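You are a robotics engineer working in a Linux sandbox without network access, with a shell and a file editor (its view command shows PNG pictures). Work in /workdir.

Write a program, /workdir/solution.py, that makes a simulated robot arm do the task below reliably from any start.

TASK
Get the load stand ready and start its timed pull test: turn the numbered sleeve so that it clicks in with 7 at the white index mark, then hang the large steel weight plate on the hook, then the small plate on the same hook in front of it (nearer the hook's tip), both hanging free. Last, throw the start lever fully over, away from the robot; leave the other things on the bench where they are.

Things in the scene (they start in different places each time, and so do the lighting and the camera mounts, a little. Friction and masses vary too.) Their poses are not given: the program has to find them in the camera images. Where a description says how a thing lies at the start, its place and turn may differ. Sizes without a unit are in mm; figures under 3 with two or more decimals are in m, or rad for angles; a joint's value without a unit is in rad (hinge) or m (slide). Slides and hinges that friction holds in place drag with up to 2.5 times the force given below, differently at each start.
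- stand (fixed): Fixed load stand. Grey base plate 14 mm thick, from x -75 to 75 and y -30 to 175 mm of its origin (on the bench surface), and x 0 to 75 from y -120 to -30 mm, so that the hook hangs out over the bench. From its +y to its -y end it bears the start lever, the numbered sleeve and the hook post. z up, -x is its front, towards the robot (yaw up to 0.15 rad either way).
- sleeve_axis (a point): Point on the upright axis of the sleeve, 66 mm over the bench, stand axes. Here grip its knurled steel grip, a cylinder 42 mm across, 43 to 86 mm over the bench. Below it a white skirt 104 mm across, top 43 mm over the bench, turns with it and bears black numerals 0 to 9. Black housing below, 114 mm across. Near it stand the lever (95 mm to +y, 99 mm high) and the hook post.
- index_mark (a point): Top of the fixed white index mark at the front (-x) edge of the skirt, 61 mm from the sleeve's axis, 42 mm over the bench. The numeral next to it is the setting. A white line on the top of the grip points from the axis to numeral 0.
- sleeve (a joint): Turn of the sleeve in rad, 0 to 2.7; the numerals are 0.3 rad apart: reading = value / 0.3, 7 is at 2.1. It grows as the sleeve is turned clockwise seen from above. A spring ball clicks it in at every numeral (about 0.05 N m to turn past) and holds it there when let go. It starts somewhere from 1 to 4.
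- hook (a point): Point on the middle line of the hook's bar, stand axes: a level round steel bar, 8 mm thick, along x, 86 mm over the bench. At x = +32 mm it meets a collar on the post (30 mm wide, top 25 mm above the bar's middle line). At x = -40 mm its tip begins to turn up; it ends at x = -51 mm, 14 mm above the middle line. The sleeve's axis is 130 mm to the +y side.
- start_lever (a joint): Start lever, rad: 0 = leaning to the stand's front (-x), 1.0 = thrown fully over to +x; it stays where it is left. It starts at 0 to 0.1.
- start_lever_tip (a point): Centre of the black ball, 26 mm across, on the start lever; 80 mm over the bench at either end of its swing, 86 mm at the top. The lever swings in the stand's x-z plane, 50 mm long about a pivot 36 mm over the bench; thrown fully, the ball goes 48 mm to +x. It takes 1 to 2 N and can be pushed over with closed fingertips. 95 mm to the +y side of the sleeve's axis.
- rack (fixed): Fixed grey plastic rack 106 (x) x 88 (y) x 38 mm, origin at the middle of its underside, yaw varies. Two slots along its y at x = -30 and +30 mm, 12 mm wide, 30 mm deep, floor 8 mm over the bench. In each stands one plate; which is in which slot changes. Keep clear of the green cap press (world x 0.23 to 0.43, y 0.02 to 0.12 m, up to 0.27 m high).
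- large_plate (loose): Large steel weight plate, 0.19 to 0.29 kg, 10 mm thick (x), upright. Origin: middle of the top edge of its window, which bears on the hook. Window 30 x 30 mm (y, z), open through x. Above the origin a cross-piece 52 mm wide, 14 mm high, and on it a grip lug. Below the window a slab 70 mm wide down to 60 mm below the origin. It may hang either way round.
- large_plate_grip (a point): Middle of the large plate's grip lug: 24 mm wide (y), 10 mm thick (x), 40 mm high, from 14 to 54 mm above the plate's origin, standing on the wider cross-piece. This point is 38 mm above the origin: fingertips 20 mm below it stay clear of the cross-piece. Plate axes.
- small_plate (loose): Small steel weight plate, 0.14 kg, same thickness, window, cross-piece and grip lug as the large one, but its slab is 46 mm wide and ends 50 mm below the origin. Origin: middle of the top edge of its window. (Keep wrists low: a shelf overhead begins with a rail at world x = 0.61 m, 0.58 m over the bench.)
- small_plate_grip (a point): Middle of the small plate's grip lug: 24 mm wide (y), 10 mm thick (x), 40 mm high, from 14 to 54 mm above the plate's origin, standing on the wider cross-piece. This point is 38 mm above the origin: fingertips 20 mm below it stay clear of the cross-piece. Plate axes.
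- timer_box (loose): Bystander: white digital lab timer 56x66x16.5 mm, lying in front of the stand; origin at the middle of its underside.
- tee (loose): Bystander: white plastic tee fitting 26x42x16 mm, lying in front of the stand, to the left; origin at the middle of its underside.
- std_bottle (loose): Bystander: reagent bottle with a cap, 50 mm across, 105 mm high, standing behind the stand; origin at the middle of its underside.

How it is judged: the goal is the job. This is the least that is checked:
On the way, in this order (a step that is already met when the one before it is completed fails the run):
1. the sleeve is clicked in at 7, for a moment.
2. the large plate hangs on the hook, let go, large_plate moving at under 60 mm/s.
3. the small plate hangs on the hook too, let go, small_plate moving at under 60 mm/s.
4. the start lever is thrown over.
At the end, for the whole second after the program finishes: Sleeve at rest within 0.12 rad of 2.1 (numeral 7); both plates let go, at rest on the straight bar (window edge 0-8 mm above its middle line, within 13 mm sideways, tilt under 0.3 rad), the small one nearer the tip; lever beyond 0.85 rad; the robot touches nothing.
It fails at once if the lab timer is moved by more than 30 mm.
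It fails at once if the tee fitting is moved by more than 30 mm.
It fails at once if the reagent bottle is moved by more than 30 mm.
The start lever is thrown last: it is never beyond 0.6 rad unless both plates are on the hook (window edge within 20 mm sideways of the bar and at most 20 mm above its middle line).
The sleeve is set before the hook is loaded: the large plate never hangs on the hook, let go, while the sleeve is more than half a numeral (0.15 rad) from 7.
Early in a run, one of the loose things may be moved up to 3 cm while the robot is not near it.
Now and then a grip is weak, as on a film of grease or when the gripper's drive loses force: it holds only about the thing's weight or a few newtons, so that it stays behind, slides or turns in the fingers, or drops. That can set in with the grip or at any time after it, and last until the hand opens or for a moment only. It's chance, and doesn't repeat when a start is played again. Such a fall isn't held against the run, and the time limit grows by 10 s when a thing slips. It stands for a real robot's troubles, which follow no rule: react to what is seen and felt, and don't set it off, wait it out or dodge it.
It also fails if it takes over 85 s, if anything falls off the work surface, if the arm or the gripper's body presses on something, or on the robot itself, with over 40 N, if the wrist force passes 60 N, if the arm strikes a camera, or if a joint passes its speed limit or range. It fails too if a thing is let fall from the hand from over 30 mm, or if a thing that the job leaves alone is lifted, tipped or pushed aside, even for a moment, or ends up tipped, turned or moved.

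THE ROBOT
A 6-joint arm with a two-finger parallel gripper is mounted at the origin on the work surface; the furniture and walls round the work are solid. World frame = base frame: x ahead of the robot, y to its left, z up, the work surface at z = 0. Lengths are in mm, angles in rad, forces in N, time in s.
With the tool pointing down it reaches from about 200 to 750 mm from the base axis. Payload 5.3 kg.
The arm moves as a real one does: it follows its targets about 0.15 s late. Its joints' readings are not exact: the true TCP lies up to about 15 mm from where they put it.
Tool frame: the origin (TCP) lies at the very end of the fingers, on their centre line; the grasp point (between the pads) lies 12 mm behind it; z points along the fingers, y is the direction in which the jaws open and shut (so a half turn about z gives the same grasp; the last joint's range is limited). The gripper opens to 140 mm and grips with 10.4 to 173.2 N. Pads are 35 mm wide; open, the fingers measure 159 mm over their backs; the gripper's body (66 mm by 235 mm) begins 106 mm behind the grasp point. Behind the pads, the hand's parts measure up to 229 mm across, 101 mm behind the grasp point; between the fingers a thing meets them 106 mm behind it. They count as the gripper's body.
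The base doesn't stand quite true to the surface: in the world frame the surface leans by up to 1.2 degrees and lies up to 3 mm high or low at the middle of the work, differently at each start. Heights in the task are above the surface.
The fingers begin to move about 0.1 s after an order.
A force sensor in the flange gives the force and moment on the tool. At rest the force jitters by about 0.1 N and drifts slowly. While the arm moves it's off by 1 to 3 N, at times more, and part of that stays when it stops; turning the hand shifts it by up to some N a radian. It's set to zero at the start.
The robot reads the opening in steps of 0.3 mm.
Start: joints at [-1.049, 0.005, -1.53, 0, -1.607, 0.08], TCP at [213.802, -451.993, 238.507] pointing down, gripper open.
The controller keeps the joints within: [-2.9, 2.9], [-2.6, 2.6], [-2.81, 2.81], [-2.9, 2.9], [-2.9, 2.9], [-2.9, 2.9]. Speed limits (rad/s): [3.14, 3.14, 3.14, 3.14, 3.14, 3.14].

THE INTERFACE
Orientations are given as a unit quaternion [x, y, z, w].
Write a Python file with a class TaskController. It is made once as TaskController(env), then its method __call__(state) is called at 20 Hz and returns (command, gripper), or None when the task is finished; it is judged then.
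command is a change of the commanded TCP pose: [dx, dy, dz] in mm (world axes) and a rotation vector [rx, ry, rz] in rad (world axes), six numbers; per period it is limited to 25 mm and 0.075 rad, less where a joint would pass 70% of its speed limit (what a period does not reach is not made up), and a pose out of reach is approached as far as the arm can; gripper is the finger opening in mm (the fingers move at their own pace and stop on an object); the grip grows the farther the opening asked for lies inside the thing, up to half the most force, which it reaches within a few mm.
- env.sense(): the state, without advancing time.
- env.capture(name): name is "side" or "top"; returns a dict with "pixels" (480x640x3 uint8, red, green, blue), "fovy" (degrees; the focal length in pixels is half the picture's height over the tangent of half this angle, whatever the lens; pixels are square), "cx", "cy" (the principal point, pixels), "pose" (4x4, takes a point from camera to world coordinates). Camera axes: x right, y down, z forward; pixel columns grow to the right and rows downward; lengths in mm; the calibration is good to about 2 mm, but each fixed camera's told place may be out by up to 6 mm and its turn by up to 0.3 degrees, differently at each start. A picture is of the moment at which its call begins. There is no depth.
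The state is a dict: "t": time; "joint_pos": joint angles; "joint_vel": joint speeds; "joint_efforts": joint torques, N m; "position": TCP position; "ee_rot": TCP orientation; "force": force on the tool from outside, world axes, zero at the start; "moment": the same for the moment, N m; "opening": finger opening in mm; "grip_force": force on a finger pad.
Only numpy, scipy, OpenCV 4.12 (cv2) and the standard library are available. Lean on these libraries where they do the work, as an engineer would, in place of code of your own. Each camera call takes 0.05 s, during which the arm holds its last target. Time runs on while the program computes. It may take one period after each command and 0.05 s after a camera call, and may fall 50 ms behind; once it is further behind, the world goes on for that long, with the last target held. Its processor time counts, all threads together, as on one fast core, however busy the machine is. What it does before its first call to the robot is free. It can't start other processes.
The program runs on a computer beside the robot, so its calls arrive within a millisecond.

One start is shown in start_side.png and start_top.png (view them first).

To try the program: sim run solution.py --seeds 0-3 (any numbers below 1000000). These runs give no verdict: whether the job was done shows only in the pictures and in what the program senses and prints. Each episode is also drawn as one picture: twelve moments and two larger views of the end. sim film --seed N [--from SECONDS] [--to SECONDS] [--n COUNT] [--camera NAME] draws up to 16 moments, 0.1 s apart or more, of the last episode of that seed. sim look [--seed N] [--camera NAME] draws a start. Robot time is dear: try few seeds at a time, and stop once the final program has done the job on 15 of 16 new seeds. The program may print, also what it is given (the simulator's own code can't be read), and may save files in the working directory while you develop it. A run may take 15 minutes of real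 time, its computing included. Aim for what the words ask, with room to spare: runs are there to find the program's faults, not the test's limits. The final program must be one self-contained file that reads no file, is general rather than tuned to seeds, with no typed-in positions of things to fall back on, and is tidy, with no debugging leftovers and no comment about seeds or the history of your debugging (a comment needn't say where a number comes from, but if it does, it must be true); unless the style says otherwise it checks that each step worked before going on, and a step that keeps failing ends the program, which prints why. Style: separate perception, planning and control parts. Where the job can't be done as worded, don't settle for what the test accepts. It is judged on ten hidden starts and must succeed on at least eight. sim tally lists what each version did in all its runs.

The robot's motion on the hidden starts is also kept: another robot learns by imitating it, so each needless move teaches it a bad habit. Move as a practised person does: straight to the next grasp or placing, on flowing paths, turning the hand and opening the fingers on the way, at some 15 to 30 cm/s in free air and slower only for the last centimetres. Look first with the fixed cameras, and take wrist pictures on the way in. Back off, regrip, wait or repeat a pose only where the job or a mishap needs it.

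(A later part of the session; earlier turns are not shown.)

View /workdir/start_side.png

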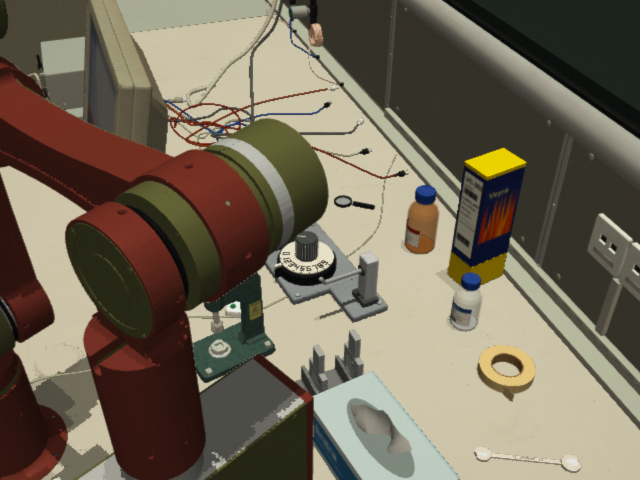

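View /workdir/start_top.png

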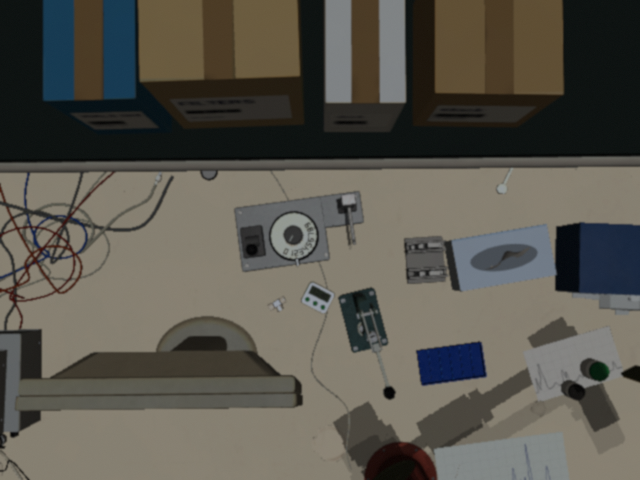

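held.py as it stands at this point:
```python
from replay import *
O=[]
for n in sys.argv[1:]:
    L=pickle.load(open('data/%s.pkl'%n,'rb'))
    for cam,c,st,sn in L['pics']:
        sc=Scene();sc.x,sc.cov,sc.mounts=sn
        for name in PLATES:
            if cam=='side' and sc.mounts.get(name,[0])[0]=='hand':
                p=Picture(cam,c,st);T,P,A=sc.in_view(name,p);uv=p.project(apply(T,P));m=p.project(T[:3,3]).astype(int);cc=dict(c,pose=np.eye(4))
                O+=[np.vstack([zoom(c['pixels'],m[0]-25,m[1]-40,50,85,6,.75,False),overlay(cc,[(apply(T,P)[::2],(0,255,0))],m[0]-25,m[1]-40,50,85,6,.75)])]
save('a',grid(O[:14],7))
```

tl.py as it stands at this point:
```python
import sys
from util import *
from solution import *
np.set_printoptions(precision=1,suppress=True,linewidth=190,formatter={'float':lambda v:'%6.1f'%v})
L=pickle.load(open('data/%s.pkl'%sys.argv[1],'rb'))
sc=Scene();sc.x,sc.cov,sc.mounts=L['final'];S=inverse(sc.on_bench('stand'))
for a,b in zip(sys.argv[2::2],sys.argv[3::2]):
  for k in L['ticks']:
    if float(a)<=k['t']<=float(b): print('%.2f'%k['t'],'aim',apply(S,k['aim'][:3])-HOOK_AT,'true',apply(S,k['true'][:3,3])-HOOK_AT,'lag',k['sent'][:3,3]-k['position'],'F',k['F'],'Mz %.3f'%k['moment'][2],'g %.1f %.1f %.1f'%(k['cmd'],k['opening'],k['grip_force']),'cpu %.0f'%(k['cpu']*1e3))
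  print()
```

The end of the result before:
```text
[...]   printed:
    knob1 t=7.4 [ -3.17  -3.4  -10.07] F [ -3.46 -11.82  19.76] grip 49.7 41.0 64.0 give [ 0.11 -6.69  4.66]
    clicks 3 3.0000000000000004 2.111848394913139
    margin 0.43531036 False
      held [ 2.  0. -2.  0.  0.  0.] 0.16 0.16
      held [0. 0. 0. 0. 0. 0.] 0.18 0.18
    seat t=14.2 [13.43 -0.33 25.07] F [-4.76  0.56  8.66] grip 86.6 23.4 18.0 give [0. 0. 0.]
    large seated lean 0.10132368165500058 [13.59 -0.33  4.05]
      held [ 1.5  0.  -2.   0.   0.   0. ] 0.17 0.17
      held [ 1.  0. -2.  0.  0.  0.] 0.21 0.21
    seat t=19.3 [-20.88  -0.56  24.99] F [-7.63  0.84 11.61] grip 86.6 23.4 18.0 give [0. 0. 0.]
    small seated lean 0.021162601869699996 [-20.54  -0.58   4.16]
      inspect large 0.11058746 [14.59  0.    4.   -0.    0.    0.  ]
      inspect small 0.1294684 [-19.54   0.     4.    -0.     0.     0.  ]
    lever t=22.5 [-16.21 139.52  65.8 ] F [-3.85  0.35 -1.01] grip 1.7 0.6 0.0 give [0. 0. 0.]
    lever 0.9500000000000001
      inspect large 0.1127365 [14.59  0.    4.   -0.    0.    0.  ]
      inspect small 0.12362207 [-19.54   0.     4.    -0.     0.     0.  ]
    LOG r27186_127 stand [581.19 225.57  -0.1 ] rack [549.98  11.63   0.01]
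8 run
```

```bash
cd /workdir; sim film --seed 13 --from 10.3 --to 12.9 --n 12 --camera side; python3 held.py r27167_116; python3 tl.py r27167_116 11.6 13 14.3 16 18.6 21.8 | awk 'NR%2==0' | cut -c1-170
```

View /workdir/pics/a.png

```bash
cd /workdir; ls -t pics | head -12
```

```text
picture: /workdir/pics/part_1_13.png
11.67 aim [  52.7 -253.4    3.2] true [  52.1 -253.7    2.8] lag [   0.1    0.2    0.5] F [   0.0    0.5    1.2] Mz 0.093 g 18.0 23.4 86.4 cpu 48
11.77 aim [  52.7 -253.4    9.9] true [  52.1 -253.7    2.8] lag [   0.3    0.2    7.1] F [   0.1    0.3    0.6] Mz 0.101 g 18.0 23.4 86.4 cpu 0
11.87 aim [  52.7 -253.4   20.9] true [  52.1 -253.7    2.8] lag [   0.5    0.2   18.1] F [  -0.6    0.1   -1.3] Mz 0.089 g 18.0 23.4 86.4 cpu 0
11.97 aim [  52.7 -253.4   33.7] true [  51.1 -253.8    6.9] lag [   1.6    0.2   26.9] F [   1.5   -0.4   -3.1] Mz 0.042 g 18.0 23.4 86.4 cpu 0
12.07 aim [  52.8 -253.1   43.3] true [  51.4 -253.8   16.9] lag [   1.6    0.6   26.5] F [   0.9   -0.2   -0.9] Mz 0.053 g 18.0 23.4 86.4 cpu 0
12.17 aim [  54.8 -246.4   52.4] true [  52.2 -253.7   29.8] lag [   3.8    6.9   22.6] F [  -0.2   -0.2    0.0] Mz 0.076 g 18.0 23.4 86.4 cpu 1
12.27 aim [  58.8 -232.8   62.3] true [  54.0 -252.8   41.4] lag [   7.7   19.2   20.9] F [  -1.3   -1.5    0.4] Mz 0.060 g 18.0 23.4 86.4 cpu 0
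12.37 aim [  63.6 -216.7   71.5] true [  57.0 -245.5   53.0] lag [  10.6   27.7   18.3] F [  -0.3   -0.9   -1.1] Mz 0.073 g 18.0 23.4 86.4 cpu 0
12.47 aim [  68.5 -198.9   80.3] true [  61.8 -232.4   66.2] lag [  11.4   32.3   14.0] F [  -0.3    0.4    0.7] Mz 0.108 g 18.0 23.4 86.4 cpu 0
12.57 aim [  66.2 -171.8   94.4] true [  66.8 -216.6   76.4] lag [   5.7   44.2   17.6] F [   0.8   -0.6   -1.0] Mz 0.066 g 18.0 23.4 86.4 cpu 24
12.72 aim [  55.7 -154.8  104.0] true [  70.2 -190.3   90.2] lag [  -9.3   36.5   13.5] F [   1.1   -0.4   -0.2] Mz 0.094 g 18.0 23.4 86.4 cpu 0
12.82 aim [  38.7 -140.0  113.2] true [  65.5 -172.3   97.9] lag [ -22.0   35.0   15.2] F [   1.9   -0.1   -0.1] Mz 0.069 g 18.0 23.4 86.4 cpu 0
12.92 aim [  18.5 -128.1  121.1] true [  54.5 -155.2  105.4] lag [ -31.8   31.0   15.8] F [  -1.3    1.3   -2.1] Mz 0.065 g 18.0 23.4 86.4 cpu 0

14.37 aim [ -51.5   -0.1   42.7] true [ -67.8   -2.4   40.7] lag [  16.3   -0.0    2.0] F [  -0.1   -0.3   -0.3] Mz 0.052 g 18.0 23.4 86.6 cpu 1
14.47 aim [ -45.8   -0.1   42.3] true [ -60.6   -0.8   41.0] lag [  14.6   -1.3    1.1] F [   0.3   -0.1    0.1] Mz 0.077 g 18.0 23.4 86.6 cpu 0
14.57 aim [ -40.4   -0.1   41.5] true [ -53.4   -0.2   41.6] lag [  12.8   -1.6   -0.3] F [   0.3    0.4    0.6] Mz 0.079 g 18.0 23.4 86.6 cpu 1
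14.67 aim [ -35.0   -0.1   40.6] true [ -46.7   -0.1   41.6] lag [  11.5   -1.4   -1.2] F [   0.2    0.3   -0.8] Mz 0.085 g 18.0 23.4 86.6 cpu 0
14.77 aim [ -29.7   -0.1   39.6] true [ -40.5   -0.4   41.2] lag [  10.7   -1.1   -1.7] F [   0.3    0.1   -0.5] Mz 0.057 g 18.0 23.4 86.6 cpu 0
14.87 aim [ -24.5   -0.1   38.6] true [ -34.8   -0.5   40.5] lag [  10.2   -0.9   -2.0] F [   0.2    0.7    0.9] Mz 0.084 g 18.0 23.4 86.6 cpu 1
14.97 aim [ -19.4   -0.1   37.5] true [ -29.3   -0.6   39.6] lag [   9.8   -0.7   -2.3] F [   0.3   -0.2    0.2] Mz 0.083 g 18.0 23.4 86.6 cpu 0
15.07 aim [ -14.4   -0.1   36.4] true [ -24.0   -0.7   38.7] lag [   9.5   -0.6   -2.4] F [   0.7   -0.1    0.7] Mz 0.070 g 18.0 23.4 86.6 cpu 0
15.17 aim [  -9.5   -0.1   35.2] true [ -18.8   -0.7   37.7] lag [   9.2   -0.6   -2.6] F [   1.4   -0.1   -0.3] Mz 0.062 g 18.0 23.4 86.6 cpu 0
15.27 aim [  -4.8   -0.1   33.9] true [ -13.8   -0.7   36.5] lag [   8.9   -0.5   -2.8] F [   1.0    1.1   -0.5] Mz 0.056 g 18.0 23.4 86.6 cpu 1
15.37 aim [  -0.5   -0.1   32.5] true [  -8.9   -0.8   35.3] lag [   8.3   -0.4   -3.0] F [   0.9   -0.8   -0.2] Mz 0.079 g 18.0 23.4 86.6 cpu 0
15.47 aim [   3.3   -0.1   30.8] true [  -4.3   -0.7   34.0] lag [   7.5   -0.3   -3.3] F [  -0.3    0.8    0.7] Mz 0.070 g 18.0 23.4 86.6 cpu 0
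15.57 aim [   6.2   -0.1   28.9] true [  -0.2   -0.8   32.6] lag [   6.3   -0.2   -3.8] F [   1.0    0.7    0.8] Mz 0.070 g 18.0 23.4 86.6 cpu 0
15.67 aim [   8.6   -0.1   27.2] true [   3.5   -0.8   30.9] lag [   5.1    0.0   -3.7] F [   0.9    0.5    0.3] Mz 0.065 g 18.0 23.4 86.6 cpu 0
15.77 aim [   6.2   -0.8   29.5] true [   6.2   -0.8   29.5] lag [   0.0    0.0    0.0] F [  -8.3    1.4   12.4] Mz 0.064 g 44.0 23.4 86.6 cpu 1
15.87 aim [   6.2   -0.8   29.5] true [   7.4   -0.7   29.4] lag [  -1.2    0.1    0.1] F [  -4.8    0.6   11.3] Mz 0.071 g 44.0 23.4 86.6 cpu 0
15.97 aim [   6.2   -0.8   33.0] true [   7.7   -0.5   29.3] lag [  -1.6   -0.1    3.6] F [  -0.6    0.9    2.2] Mz 0.066 g 44.0 38.9 0.0 cpu 0
18.62 aim [  -4.8 -266.2   -8.0] true [  -5.5 -266.3   -7.0] lag [   0.1    0.1   -1.0] F [  -0.2   -0.0    1.3] Mz 0.110 g 18.0 30.7 0.0 cpu 0
18.72 aim [  -4.8 -266.2   -8.0] true [  -5.4 -266.4   -7.3] lag [  -0.1    0.2   -0.7] F [  -0.4   -0.2   -0.3] Mz 0.096 g 18.0 23.4 86.8 cpu 0
18.82 aim [  -4.8 -266.2   -4.5] true [  -5.3 -266.4   -7.3] lag [   0.2    0.2    2.8] F [  -0.5   -0.1    1.0] Mz 0.119 g 18.0 23.4 86.6 cpu 1
18.92 aim [  -4.8 -266.2    5.1] true [  -5.3 -266.4   -7.3] lag [   0.3    0.2   12.4] F [  -0.2   -0.2    0.6] Mz 0.117 g 18.0 23.4 86.6 cpu 0
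19.02 aim [  -4.8 -266.2   17.0] true [  -5.8 -266.5   -6.1] lag [   1.0    0.2   23.2] F [   0.4    0.4   -2.0] Mz 0.096 g 18.0 23.4 86.6 cpu 2
19.12 aim [  -4.8 -266.2   29.3] true [  -6.4 -266.6    1.4] lag [   1.7    0.2   28.0] F [   1.7   -0.4   -2.7] Mz 0.099 g 18.0 23.4 86.6 cpu 0
19.22 aim [  -4.6 -263.3   38.0] true [  -5.8 -266.5   14.0] lag [   1.9    3.0   24.0] F [  -0.4    0.2   -0.1] Mz 0.115 g 18.0 23.4 86.6 cpu 0
19.32 aim [  -3.7 -252.3   48.7] true [  -4.5 -266.3   26.4] lag [   2.9   13.7   22.2] F [   0.3   -0.2   -0.2] Mz 0.107 g 18.0 23.4 86.6 cpu 1
19.42 aim [  -2.6 -237.3   59.2] true [  -3.2 -263.4   37.9] lag [   4.4   25.8   21.2] F [  -0.8   -1.0    0.3] Mz 0.133 g 18.0 23.4 86.6 cpu 0
19.52 aim [  -1.3 -220.3   69.3] true [  -1.5 -254.6   49.4] lag [   5.1   33.9   19.9] F [   0.4   -0.3   -0.5] Mz 0.127 g 18.0 23.4 86.6 cpu 0
19.62 aim [  -0.8 -191.7   84.7] true [   0.6 -240.8   61.1] lag [   5.5   48.6   23.4] F [  -0.7   -0.9   -0.7] Mz 0.157 g 18.0 23.4 86.6 cpu 25
19.77 aim [  -3.6 -171.0   94.9] true [   3.1 -215.0   79.4] lag [  -0.4   44.1   15.3] F [   0.6    0.1   -0.1] Mz 0.112 g 18.0 23.4 86.6 cpu 0
19.87 aim [ -10.2 -149.7  104.4] true [   2.4 -195.6   90.2] lag [  -6.1   46.7   14.1] F [  -0.7    0.2    1.1] Mz 0.093 g 18.0 23.4 86.6 cpu 0
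19.97 aim [ -20.7 -129.3  112.3] true [  -1.0 -174.8  100.2] lag [ -13.2   47.3   11.9] F [   0.5    0.9    1.0] Mz 0.107 g 18.0 23.4 86.6 cpu 1
20.07 aim [ -31.7 -110.0  114.8] true [  -8.2 -153.9  107.1] lag [ -17.3   46.2    7.7] F [   0.1   -0.0   -0.2] Mz 0.104 g 18.0 23.4 86.6 cpu 0
20.17 aim [ -41.9  -89.6  110.5] true [ -18.1 -133.7  112.0] lag [ -17.6   46.4   -1.4] F [  -0.5   -0.5    0.0] Mz 0.090 g 18.0 23.4 86.6 cpu 0
20.27 aim [ -50.1  -71.1  101.5] true [ -26.9 -112.9  115.5] lag [ -17.4   44.0  -13.9] F [   1.7    2.0    0.4] Mz 0.053 g 18.0 23.4 86.6 cpu 0
20.37 aim [ -56.5  -55.3   90.4] true [ -38.4  -94.1  113.6] lag [ -12.9   40.5  -23.0] F [  -1.2    0.2    0.5] Mz 0.076 g 18.0 23.4 86.6 cpu 0
20.47 aim [ -61.5  -41.6   78.9] true [ -46.6  -76.2  105.8] lag [ -10.5   35.8  -26.7] F [  -1.0    0.3   -0.5] Mz 0.065 g 18.0 23.4 86.6 cpu 0
20.57 aim [ -65.7  -29.4   68.3] true [ -53.1  -60.2   97.1] lag [  -8.8   31.8  -28.7] F [   0.1    0.3   -0.6] Mz 0.076 g 18.0 23.4 86.6 cpu 0
20.67 aim [ -69.6  -15.9   56.5] true [ -58.0  -46.1   88.2] lag [  -7.9   31.2  -31.7] F [  -0.5   -0.4   -1.0] Mz 0.091 g 18.0 23.4 86.6 cpu 0
20.82 aim [ -71.4   -4.5   46.6] true [ -64.0  -27.3   72.7] lag [  -4.8   23.2  -26.1] F [   1.2   -0.6   -0.4] Mz 0.057 g 18.0 23.4 86.6 cpu 0
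20.92 aim [ -68.8   -0.1   42.7] true [ -67.4  -16.3   61.6] lag [   0.2   16.0  -18.8] F [  -0.8    0.2    0.0] Mz 0.051 g 18.0 23.4 86.6 cpu 0
21.07 aim [ -60.3   -0.1   42.7] true [ -69.3   -5.2   48.7] lag [   9.2    3.7   -5.9] F [   0.2    0.7   -0.4] Mz 0.040 g 18.0 23.4 86.6 cpu 0
21.17 aim [ -54.2   -0.0   42.7] true [ -68.9   -4.1   42.7] lag [  14.8    2.0    0.1] F [  -0.5   -1.0   -0.5] Mz 0.106 g 18.0 23.4 86.6 cpu 0
21.27 aim [ -48.5   -0.0   42.3] true [ -63.8   -1.6   41.3] lag [  15.2   -0.5    1.0] F [  -0.6    1.1    1.0] Mz 0.072 g 18.0 23.4 86.6 cpu 1
21.37 aim [ -44.0   -0.0   39.6] true [ -56.6   -0.0   41.5] lag [  12.4   -1.6   -2.1] F [   0.7   -0.7    0.7] Mz 0.071 g 18.0 23.4 86.6 cpu 0
21.47 aim [ -41.6   -0.0   35.0] true [ -50.3    0.4   40.9] lag [   8.5   -1.5   -6.0] F [   1.3   -0.6    1.1] Mz 0.075 g 18.0 23.4 86.6 cpu 0
21.57 aim [ -38.5   -0.0   31.7] true [ -45.9    0.1   38.3] lag [   7.3   -1.1   -6.7] F [   1.4   -0.7    0.9] Mz 0.064 g 18.0 23.4 86.6 cpu 0
21.67 aim [ -42.4    0.0   35.0] true [ -42.4    0.0   35.0] lag [   0.0    0.0    0.0] F [   0.3   -0.3   12.6] Mz 0.096 g 18.0 23.4 86.6 cpu 0
21.77 aim [ -42.4    0.0   35.0] true [ -39.7    0.4   33.9] lag [  -2.7   -0.1    1.0] F [   3.3    0.5    0.9] Mz 0.044 g 18.0 23.4 86.6 cpu 1
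```

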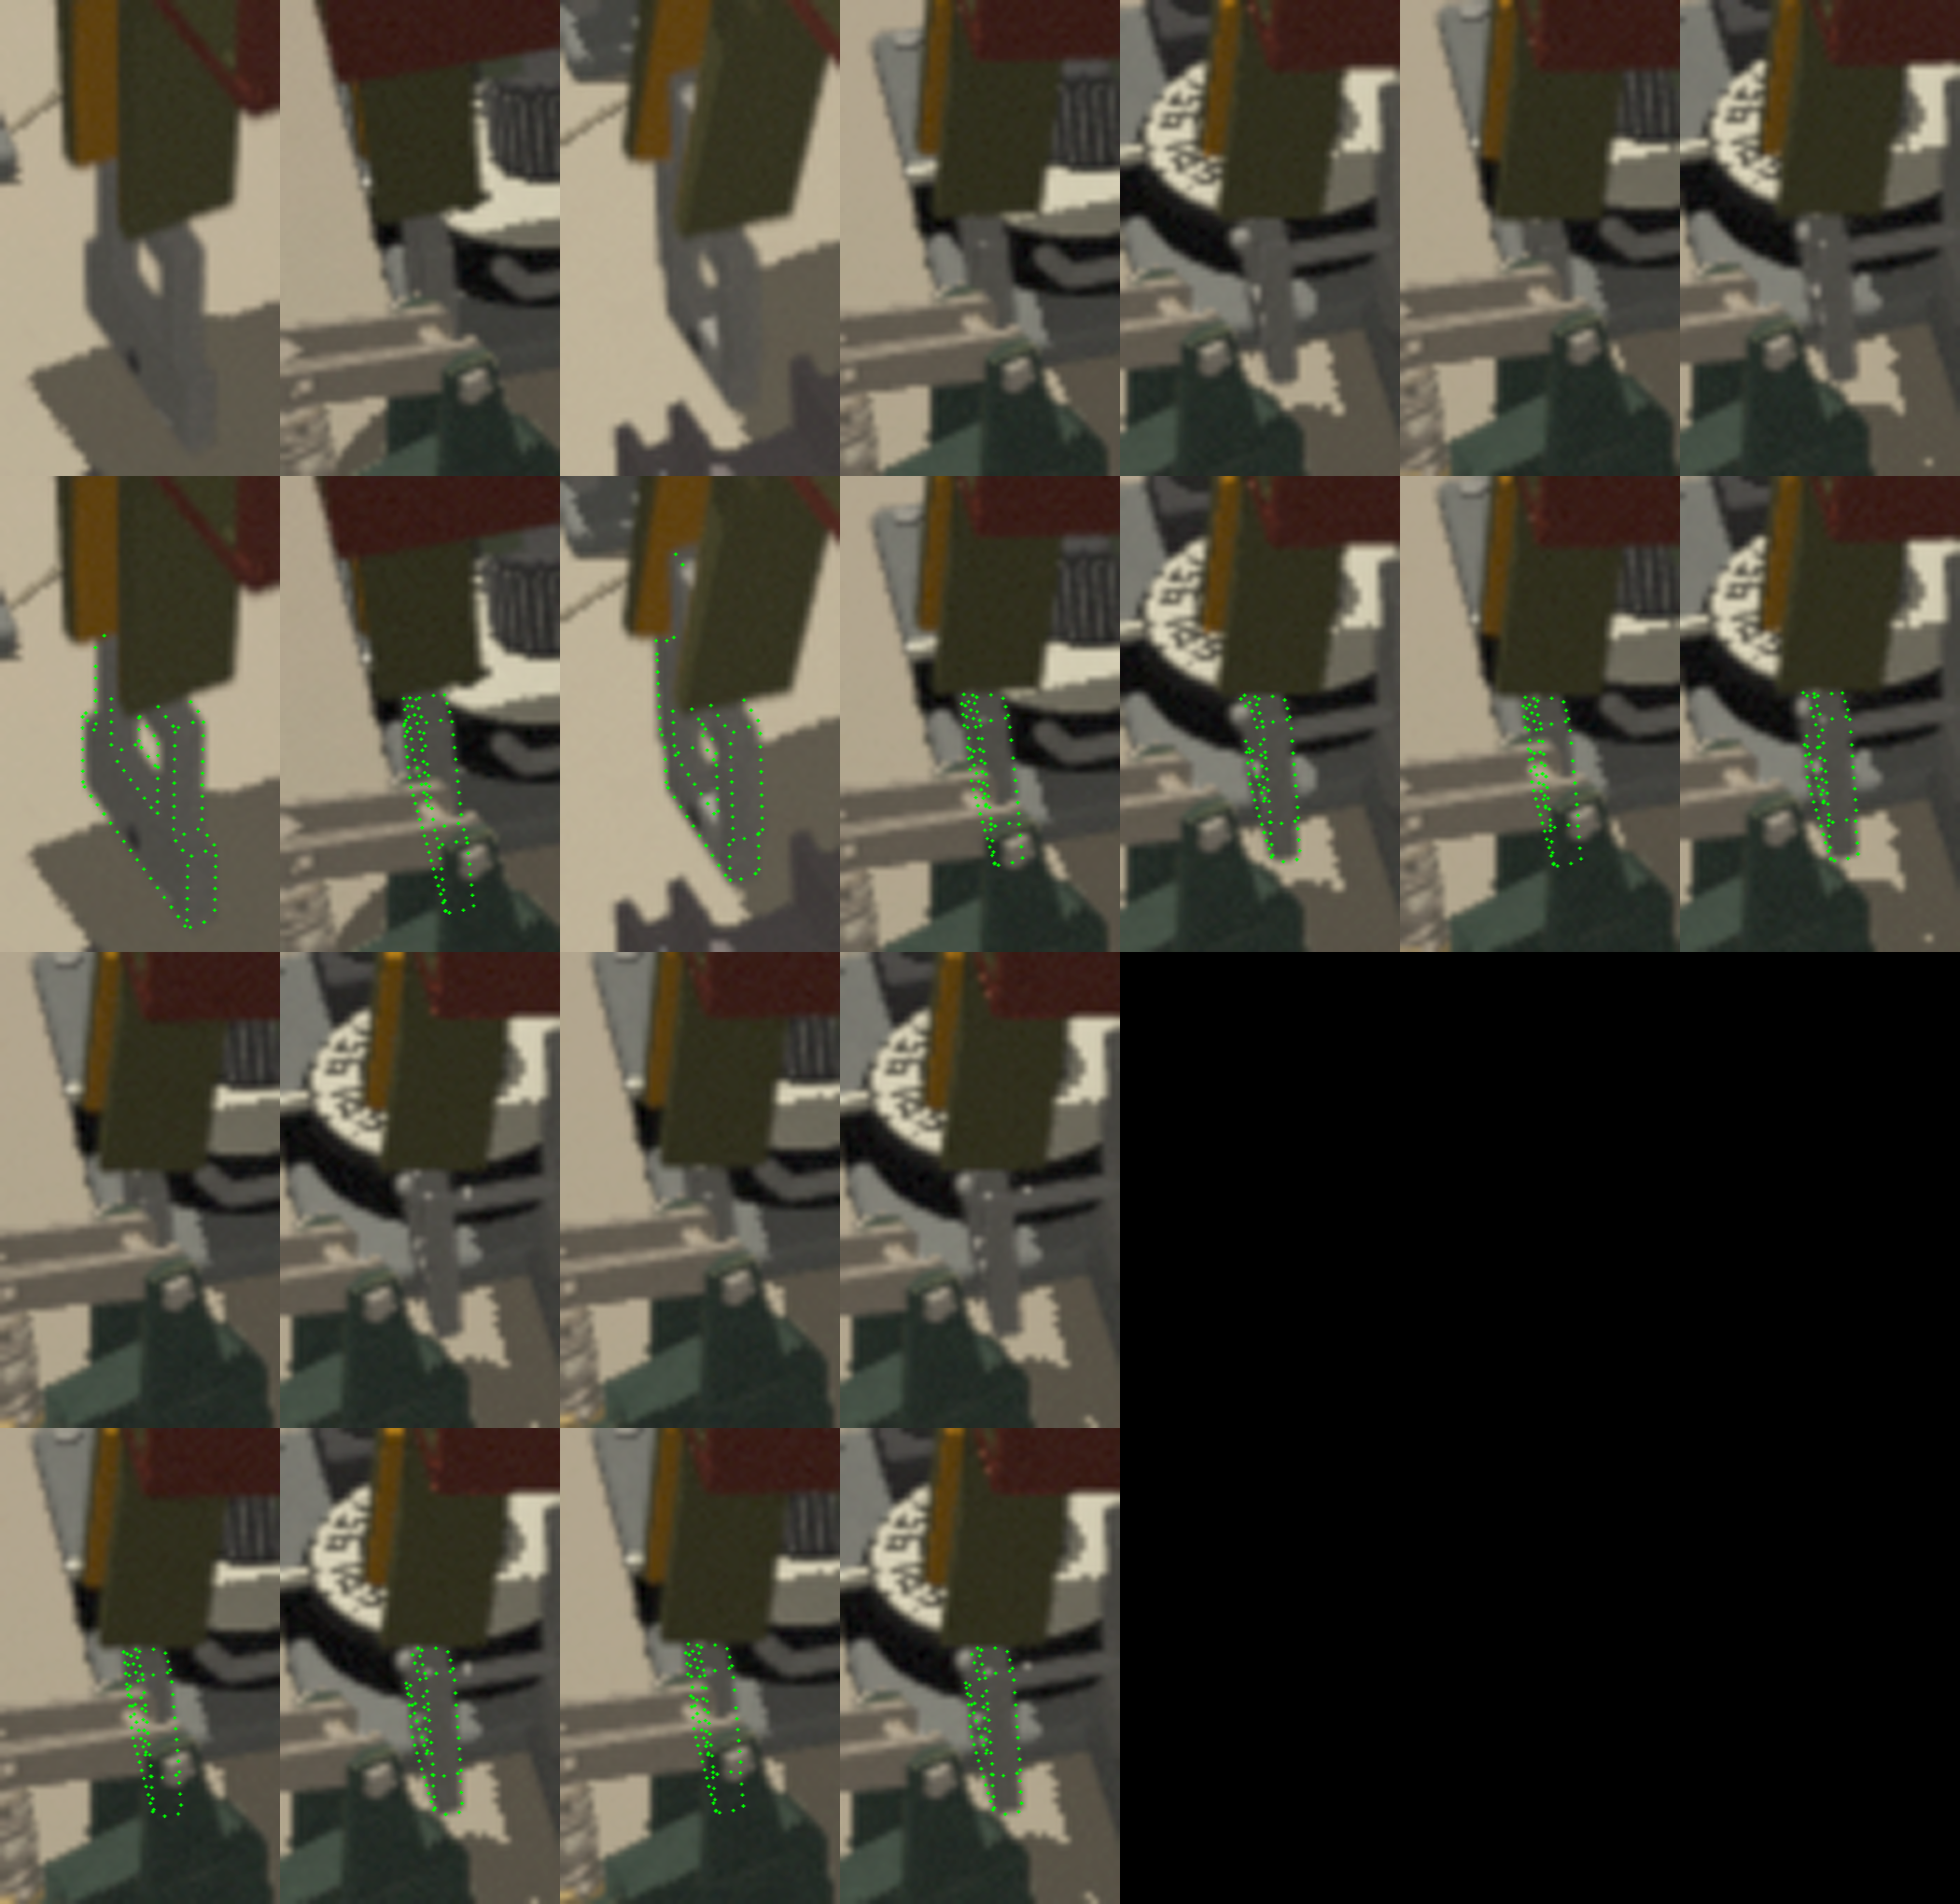

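```text
a.png
part_1_13.png
film_30_19.png
film_30_18.png
film_30_17.png
film_30_16.png
film_30_15.png
film_30_14.png
film_30_13.png
film_30_12.png
film_22_10.png
film_22_9.png
```

View /workdir/pics/part_1_13.png

View /workdir/pics/film_30_13.png

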